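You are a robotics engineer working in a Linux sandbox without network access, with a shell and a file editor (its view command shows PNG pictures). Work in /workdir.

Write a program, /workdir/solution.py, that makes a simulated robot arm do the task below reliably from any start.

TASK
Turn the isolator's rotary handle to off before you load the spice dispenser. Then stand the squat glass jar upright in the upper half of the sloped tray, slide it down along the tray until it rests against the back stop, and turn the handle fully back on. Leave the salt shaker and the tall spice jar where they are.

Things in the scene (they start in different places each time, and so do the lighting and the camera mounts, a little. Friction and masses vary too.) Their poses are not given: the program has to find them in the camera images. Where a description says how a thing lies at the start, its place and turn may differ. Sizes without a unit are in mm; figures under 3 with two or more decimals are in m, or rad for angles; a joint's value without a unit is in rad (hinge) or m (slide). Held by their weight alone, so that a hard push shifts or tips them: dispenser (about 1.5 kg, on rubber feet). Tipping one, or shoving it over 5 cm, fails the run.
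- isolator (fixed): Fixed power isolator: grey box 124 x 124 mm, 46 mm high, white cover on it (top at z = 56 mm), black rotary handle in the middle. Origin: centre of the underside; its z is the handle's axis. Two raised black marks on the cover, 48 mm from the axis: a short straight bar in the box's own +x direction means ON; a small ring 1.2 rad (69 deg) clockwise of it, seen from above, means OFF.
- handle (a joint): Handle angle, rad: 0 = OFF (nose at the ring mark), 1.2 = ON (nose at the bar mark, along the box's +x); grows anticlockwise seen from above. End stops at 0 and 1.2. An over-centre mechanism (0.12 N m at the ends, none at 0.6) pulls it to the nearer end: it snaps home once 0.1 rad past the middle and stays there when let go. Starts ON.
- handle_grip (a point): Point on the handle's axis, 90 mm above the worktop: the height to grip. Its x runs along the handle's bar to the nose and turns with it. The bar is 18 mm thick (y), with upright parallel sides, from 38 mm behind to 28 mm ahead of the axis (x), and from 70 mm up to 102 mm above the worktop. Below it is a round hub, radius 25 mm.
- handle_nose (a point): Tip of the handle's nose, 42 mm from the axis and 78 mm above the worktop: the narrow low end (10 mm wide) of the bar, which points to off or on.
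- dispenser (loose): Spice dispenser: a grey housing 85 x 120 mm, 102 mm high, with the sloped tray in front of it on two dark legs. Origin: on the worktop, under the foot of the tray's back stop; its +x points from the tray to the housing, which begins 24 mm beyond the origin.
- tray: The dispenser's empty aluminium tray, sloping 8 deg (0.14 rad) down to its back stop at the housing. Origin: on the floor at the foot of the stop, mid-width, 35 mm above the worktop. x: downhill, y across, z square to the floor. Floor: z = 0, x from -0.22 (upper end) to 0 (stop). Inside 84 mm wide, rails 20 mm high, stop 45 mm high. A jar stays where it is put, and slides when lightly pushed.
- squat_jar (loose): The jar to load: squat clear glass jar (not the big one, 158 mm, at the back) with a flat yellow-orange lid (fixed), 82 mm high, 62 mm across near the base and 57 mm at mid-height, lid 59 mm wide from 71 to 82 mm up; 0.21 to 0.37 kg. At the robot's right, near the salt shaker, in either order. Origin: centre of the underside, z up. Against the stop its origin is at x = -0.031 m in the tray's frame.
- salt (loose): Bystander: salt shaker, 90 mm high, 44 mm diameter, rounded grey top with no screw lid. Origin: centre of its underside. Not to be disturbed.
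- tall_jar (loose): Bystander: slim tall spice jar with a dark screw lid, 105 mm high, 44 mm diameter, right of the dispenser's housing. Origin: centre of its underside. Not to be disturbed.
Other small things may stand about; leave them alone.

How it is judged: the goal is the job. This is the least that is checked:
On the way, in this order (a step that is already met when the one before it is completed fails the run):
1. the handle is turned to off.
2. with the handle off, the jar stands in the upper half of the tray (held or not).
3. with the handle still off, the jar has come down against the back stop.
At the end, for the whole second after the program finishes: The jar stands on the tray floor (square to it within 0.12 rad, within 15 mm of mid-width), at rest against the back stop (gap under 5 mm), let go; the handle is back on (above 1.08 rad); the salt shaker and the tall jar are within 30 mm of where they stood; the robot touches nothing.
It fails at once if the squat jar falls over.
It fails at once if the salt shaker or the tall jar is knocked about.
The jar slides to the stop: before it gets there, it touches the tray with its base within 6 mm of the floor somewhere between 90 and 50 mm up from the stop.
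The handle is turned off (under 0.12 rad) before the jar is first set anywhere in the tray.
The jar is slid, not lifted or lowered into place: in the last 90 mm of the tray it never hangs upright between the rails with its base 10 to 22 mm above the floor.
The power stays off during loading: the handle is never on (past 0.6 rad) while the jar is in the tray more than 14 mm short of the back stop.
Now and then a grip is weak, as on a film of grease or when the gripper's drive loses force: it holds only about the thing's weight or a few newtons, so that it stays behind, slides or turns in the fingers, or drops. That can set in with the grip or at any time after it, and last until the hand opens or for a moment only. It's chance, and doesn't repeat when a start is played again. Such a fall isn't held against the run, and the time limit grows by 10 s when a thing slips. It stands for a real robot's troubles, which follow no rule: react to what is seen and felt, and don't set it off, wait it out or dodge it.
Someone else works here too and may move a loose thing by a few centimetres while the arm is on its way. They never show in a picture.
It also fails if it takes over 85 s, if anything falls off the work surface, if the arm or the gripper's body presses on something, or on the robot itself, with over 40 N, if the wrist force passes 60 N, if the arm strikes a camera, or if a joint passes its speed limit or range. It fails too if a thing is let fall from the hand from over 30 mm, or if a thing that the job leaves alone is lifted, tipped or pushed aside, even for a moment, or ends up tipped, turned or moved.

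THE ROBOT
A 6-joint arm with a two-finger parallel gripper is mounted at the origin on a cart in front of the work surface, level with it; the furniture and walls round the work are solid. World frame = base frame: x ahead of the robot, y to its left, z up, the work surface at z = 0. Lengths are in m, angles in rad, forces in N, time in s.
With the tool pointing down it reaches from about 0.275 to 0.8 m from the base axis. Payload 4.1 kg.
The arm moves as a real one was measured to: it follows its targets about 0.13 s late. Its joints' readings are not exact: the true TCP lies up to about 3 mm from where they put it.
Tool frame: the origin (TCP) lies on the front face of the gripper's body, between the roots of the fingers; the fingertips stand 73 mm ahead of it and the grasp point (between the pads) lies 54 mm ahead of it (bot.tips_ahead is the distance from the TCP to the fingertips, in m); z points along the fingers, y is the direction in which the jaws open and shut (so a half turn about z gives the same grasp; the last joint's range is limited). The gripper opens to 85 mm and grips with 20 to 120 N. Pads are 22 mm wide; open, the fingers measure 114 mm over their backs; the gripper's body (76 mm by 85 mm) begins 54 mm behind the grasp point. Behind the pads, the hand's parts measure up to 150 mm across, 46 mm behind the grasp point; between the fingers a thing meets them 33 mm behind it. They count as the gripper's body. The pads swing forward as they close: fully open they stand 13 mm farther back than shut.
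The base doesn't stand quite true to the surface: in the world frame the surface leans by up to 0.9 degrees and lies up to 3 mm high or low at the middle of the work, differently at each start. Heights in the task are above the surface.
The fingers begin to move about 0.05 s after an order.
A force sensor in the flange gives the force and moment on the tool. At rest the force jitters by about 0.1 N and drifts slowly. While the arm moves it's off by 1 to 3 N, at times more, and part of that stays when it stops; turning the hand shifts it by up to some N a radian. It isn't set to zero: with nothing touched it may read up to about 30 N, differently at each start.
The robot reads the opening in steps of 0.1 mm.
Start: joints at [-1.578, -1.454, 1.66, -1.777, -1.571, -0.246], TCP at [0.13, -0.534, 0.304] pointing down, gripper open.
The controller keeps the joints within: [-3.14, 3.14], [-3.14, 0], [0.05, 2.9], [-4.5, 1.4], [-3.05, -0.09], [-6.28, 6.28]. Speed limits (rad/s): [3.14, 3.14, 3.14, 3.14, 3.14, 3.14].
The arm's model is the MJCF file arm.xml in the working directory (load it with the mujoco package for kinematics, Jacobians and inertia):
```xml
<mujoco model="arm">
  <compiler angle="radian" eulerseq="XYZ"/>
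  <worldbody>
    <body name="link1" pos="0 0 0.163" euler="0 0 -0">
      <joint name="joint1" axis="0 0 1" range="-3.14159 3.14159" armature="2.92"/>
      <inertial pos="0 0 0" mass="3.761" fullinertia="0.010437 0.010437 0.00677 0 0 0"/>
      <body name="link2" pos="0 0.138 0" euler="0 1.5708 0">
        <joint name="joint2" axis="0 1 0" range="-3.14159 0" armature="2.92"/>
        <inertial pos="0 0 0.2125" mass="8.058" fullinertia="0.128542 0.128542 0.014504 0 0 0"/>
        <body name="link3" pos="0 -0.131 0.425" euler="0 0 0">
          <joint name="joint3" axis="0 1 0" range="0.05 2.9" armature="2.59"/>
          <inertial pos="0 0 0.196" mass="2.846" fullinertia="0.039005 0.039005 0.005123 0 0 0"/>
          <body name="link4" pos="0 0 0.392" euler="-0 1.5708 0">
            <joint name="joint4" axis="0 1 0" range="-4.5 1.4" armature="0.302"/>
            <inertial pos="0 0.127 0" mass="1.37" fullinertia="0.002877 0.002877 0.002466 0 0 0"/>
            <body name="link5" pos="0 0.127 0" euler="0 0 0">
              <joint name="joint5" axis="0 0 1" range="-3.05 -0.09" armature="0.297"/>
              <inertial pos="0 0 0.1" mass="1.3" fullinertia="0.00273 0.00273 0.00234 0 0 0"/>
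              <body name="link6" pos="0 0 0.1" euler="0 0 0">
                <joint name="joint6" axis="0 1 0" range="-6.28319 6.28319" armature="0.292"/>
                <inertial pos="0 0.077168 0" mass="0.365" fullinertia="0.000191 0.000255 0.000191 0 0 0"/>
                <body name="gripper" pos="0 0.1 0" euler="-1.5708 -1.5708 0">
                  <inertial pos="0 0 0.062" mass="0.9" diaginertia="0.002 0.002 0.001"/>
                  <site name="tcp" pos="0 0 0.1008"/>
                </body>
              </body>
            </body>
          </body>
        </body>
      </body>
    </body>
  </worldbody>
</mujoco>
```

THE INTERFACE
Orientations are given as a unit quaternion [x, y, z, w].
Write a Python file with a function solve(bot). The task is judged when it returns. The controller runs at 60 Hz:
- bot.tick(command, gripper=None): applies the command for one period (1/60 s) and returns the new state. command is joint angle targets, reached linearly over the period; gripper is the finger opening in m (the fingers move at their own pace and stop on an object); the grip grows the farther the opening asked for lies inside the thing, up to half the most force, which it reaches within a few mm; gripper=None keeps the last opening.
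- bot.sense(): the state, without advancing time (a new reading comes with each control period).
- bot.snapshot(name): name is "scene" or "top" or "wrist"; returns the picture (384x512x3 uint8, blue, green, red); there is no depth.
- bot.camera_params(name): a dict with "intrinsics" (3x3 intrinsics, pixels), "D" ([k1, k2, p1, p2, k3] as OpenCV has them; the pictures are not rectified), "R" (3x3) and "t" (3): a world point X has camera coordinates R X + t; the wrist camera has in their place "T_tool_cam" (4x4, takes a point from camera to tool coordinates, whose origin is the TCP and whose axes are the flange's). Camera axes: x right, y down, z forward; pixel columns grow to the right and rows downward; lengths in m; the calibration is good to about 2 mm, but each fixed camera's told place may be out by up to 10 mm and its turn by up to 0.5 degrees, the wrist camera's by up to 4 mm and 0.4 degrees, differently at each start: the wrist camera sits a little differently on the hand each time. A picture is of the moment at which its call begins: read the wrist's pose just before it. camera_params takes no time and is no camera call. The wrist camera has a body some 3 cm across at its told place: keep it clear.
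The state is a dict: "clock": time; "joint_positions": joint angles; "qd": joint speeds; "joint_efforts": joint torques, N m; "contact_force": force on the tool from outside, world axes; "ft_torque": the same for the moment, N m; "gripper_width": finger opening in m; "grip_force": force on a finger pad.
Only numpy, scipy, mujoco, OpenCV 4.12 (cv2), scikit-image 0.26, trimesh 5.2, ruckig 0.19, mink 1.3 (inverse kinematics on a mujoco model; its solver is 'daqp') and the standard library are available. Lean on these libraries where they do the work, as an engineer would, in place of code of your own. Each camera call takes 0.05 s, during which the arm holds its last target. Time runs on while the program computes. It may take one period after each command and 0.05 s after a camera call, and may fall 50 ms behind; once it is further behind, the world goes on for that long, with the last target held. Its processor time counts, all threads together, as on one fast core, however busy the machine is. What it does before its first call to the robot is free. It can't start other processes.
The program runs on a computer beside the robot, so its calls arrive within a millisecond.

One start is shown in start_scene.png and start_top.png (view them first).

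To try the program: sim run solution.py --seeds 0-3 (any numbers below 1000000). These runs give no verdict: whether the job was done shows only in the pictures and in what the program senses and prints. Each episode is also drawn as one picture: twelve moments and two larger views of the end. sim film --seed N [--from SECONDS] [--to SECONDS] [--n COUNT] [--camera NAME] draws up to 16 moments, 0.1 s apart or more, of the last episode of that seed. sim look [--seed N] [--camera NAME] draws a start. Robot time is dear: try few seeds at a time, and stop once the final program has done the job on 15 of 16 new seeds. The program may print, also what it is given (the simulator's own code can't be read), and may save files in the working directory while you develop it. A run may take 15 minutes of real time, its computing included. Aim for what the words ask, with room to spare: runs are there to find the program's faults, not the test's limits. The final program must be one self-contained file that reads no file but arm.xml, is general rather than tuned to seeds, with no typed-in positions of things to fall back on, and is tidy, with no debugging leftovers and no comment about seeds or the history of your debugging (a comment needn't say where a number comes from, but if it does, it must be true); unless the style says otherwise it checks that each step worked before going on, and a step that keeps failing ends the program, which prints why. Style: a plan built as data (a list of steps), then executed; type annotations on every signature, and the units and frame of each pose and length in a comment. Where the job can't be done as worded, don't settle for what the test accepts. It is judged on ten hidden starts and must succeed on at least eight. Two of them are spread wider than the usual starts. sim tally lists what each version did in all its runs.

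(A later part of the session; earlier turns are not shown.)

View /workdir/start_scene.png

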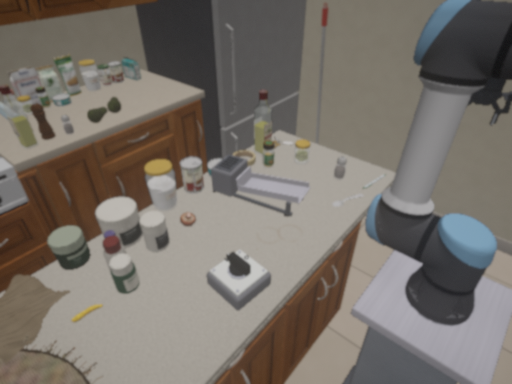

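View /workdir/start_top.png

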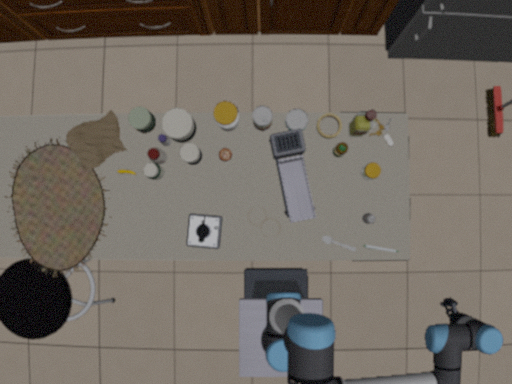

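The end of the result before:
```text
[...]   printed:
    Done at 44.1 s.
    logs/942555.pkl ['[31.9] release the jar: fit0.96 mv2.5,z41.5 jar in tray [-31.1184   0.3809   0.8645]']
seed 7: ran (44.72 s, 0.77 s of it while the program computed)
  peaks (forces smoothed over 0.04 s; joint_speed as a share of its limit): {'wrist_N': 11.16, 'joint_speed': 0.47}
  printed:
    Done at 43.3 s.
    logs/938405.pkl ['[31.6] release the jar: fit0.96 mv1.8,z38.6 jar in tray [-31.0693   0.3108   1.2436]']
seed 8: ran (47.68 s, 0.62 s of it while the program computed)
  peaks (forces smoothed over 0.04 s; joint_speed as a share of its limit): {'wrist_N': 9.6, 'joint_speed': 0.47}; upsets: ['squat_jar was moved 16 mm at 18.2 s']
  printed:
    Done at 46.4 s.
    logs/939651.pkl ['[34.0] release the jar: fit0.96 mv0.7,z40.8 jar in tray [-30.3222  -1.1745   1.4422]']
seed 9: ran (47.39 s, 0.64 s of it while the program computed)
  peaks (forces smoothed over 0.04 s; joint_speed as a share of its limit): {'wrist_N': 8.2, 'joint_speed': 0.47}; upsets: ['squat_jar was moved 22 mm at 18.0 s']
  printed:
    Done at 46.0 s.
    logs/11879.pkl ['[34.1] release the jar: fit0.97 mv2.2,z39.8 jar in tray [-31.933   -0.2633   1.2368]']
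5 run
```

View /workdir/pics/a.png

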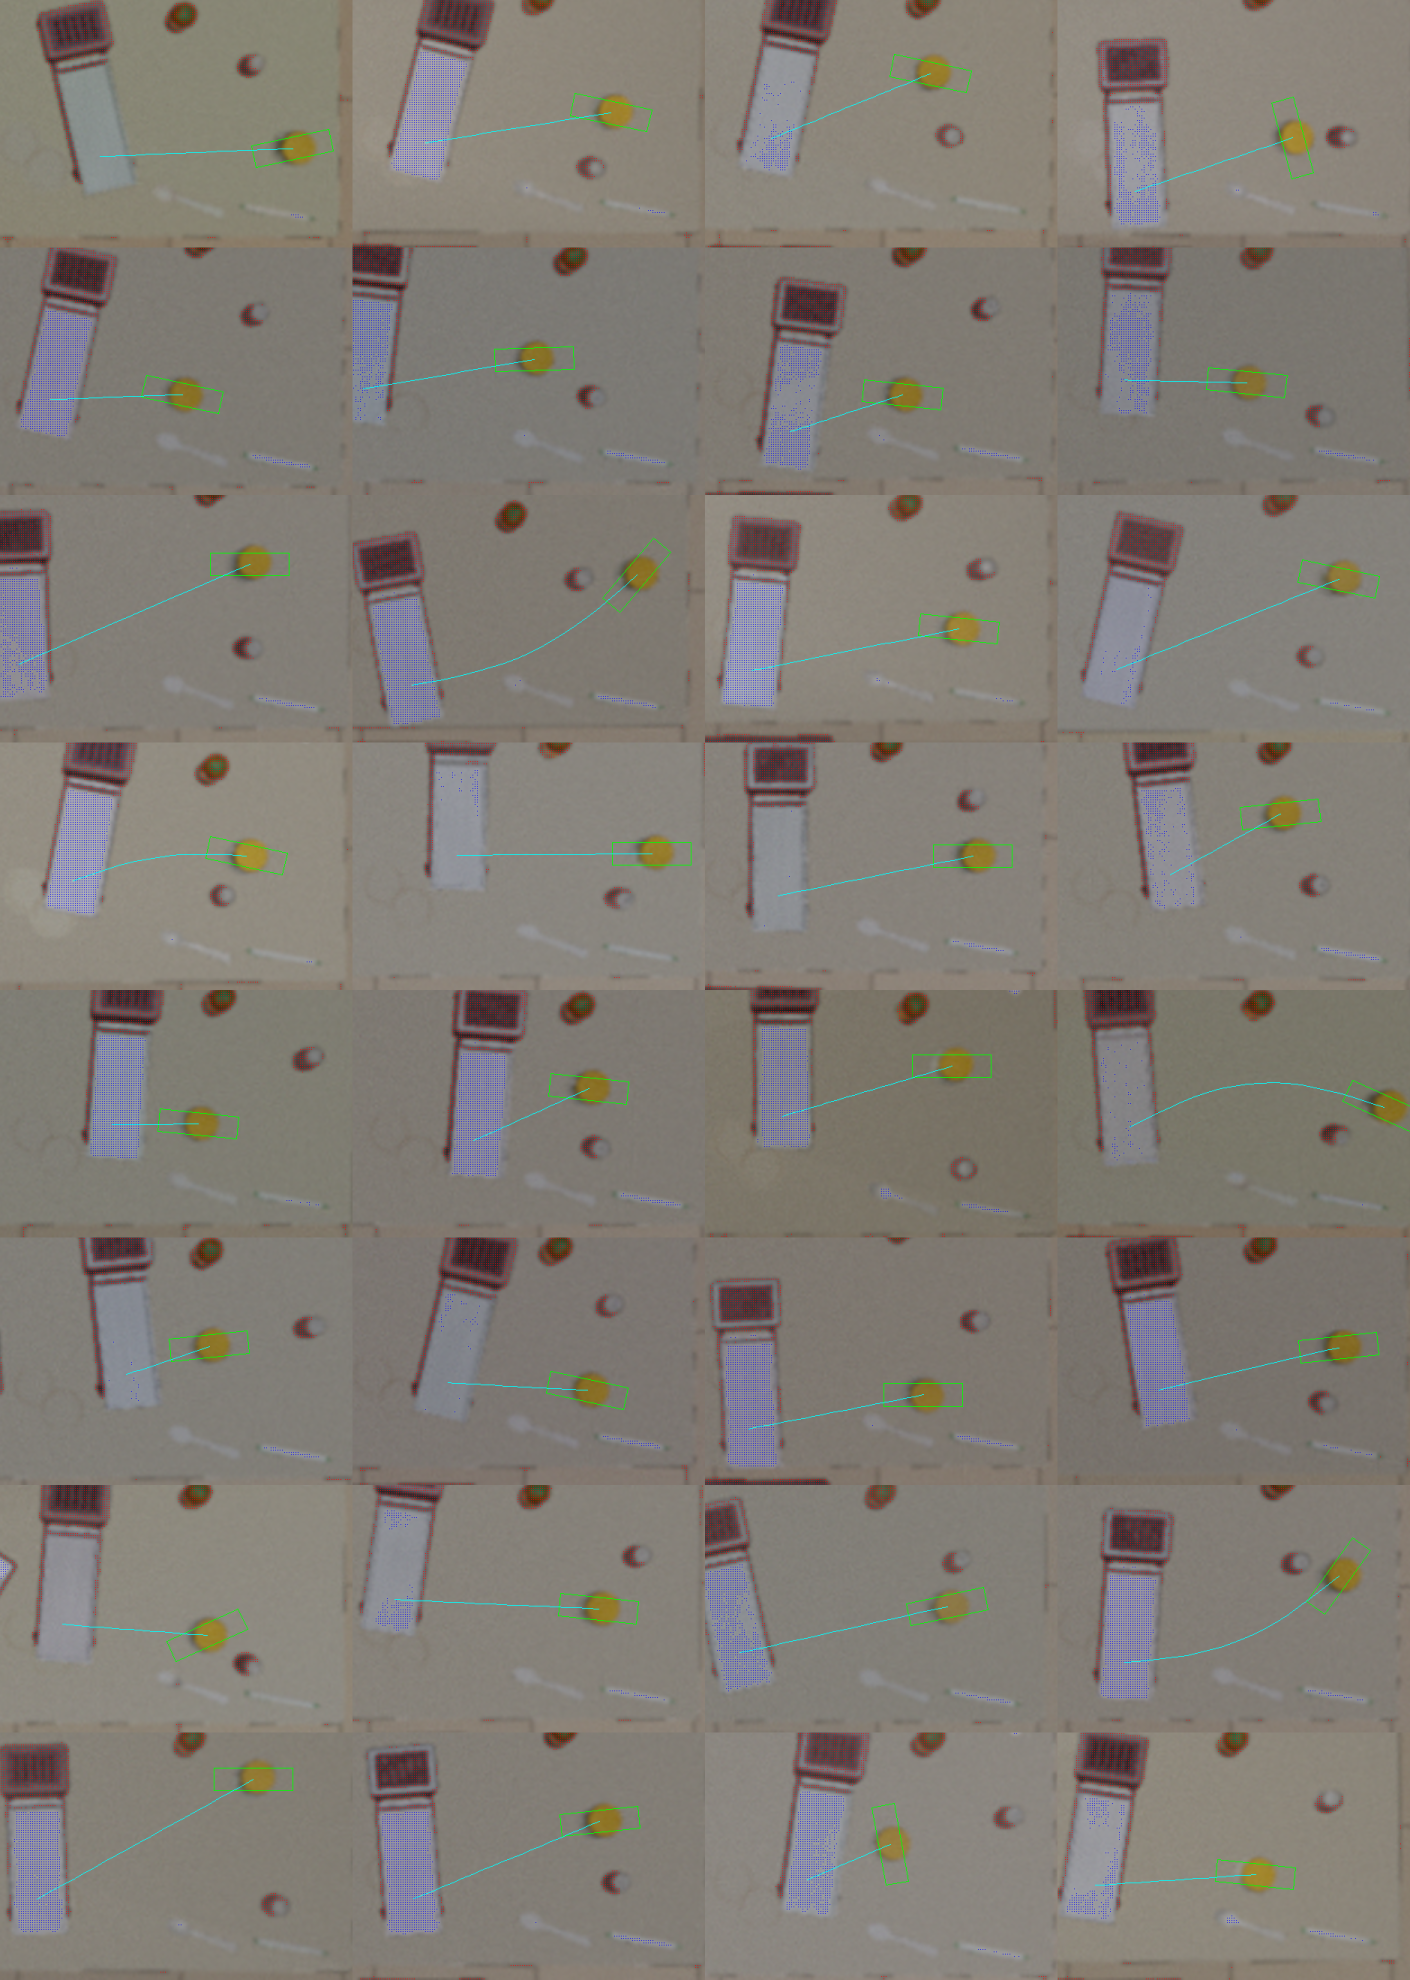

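```bash
cd /workdir; sim run dev.py --seeds 12-23 | grep -v -e drawn -e printed | sed 's/peaks (.*limit)//'
```

```text
seed 12: ran (26.92 s, 0.72 s of it while the program computed)
  : {'wrist_N': 9.75, 'joint_speed': 0.47}
    25.4 s: 'carry the jar' failed: the jar is not in the hand
    25.4 s: 'free the hand' failed: the jar is not in the hand
    25.5 s: 'free the hand' failed: the jar is not in the hand
    25.6 s: 'free the hand' failed: the jar is not in the hand
    Giving up: 'free the hand' failed 3 times.
    logs/71339.pkl []
seed 13: ran (46.43 s, 0.68 s of it while the program computed)
  : {'wrist_N': 8.9, 'joint_speed': 0.47}; upsets: ['squat_jar was moved 32 mm at 1.1 s']
    Done at 45.1 s.
    logs/97796.pkl ['[33.3] release the jar: fit0.96 mv2.3,z38.5 jar in tray [-31.579   -0.3286   0.0083]']
seed 14: ran (45.28 s, 0.88 s of it while the program computed)
  : {'wrist_N': 11.5, 'joint_speed': 0.47}
    Done at 43.9 s.
    logs/94082.pkl ['[32.0] release the jar: fit0.94 mv2.5,z40.1 jar in tray [-32.0391   0.2391  -1.0546]']
seed 15: ran (46.34 s, 0.64 s of it while the program computed)
  : {'wrist_N': 10.33, 'joint_speed': 0.47}
    Done at 45.0 s.
    logs/96812.pkl ['[33.2] release the jar: fit0.94 mv1.8,z37.7 jar in tray [-30.7544  -0.145    0.9139]']
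seed 16: ran (27.0 s, 0.73 s of it while the program computed)
  : {'wrist_N': 5.55, 'joint_speed': 0.48}; upsets: ['squat_jar was moved 20 mm at 1.0 s']
    25.4 s: 'carry the jar' failed: the jar is not in the hand
    25.5 s: 'free the hand' failed: the jar is not in the hand
    25.5 s: 'free the hand' failed: the jar is not in the hand
    25.6 s: 'free the hand' failed: the jar is not in the hand
    Giving up: 'free the hand' failed 3 times.
    logs/114948.pkl []
seed 17: ran (45.08 s, 0.74 s of it while the program computed)
  : {'wrist_N': 10.77, 'joint_speed': 0.48}
    Done at 43.7 s.
    logs/158713.pkl ['[32.2] release the jar: fit0.99 mv2.3,z39.9 jar in tray [-30.9219   0.0505   1.602 ]']
seed 18: ran (46.53 s, 0.75 s of it while the program computed)
  : {'wrist_N': 8.16, 'joint_speed': 0.47}; upsets: ['squat_jar was moved 35 mm at 16.9 s']
    Done at 45.2 s.
    logs/164173.pkl ['[33.2] release the jar: fit0.97 mv3.0,z42.6 jar in tray [-31.8942   0.2389  -0.3733]']
seed 19: ran (79.12 s, 0.85 s of it while the program computed)
  : {'wrist_N': 24.17, 'joint_speed': 0.48}
    25.7 s: 'carry the jar' failed: the jar is not in the hand
    25.7 s: 'free the hand' failed: the jar is not in the hand
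    42.1 s: 'carry the jar' failed: the jar is not in the hand
    42.2 s: 'free the hand' failed: the jar is not in the hand
    Done at 77.7 s.
    logs/220530.pkl ['[65.9] release the jar: fit0.96 mv4.6,z39.6 jar in tray [-31.3133   1.3742   0.718 ]']
seed 20: ran (54.42 s, 0.73 s of it while the program computed)
  : {'wrist_N': 10.18, 'joint_speed': 0.48}; upsets: ['squat_jar was moved 26 mm at 16.8 s']
    28.0 s: 'stand the jar' failed: the jar is not in the hand
    34.8 s: 'grasp the jar' failed: the jar is not in the hand
    Done at 53.1 s.
    logs/196920.pkl ['[41.2] release the jar: fit0.91 mv1.7,z42.8 jar in tray [-31.4698   0.3307   1.292 ]']
seed 21: ran (46.47 s, 0.65 s of it while the program computed)
  : {'wrist_N': 10.69, 'joint_speed': 0.47}
    Done at 45.2 s.
    logs/227778.pkl ['[33.1] release the jar: fit0.92 mv2.0,z42.9 jar in tray [-31.1173  -0.2236   2.1364]']
seed 22: ran (45.68 s, 0.6 s of it while the program computed)
  : {'wrist_N': 10.4, 'joint_speed': 0.47}
    Done at 44.4 s.
    logs/230924.pkl ['[32.3] release the jar: fit0.96 mv3.4,z40.0 jar in tray [-31.06     0.5686   1.481 ]']
seed 23: ran (46.78 s, 0.87 s of it while the program computed)
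  : {'wrist_N': 8.73, 'joint_speed': 0.47}; upsets: ['squat_jar was moved 27 mm at 1.1 s']
    Done at 45.5 s.
    logs/257059.pkl ['[33.2] release the jar: fit0.97 mv3.9,z45.3 jar in tray [-31.3316  -0.2658   0.3544]']
12 run
```

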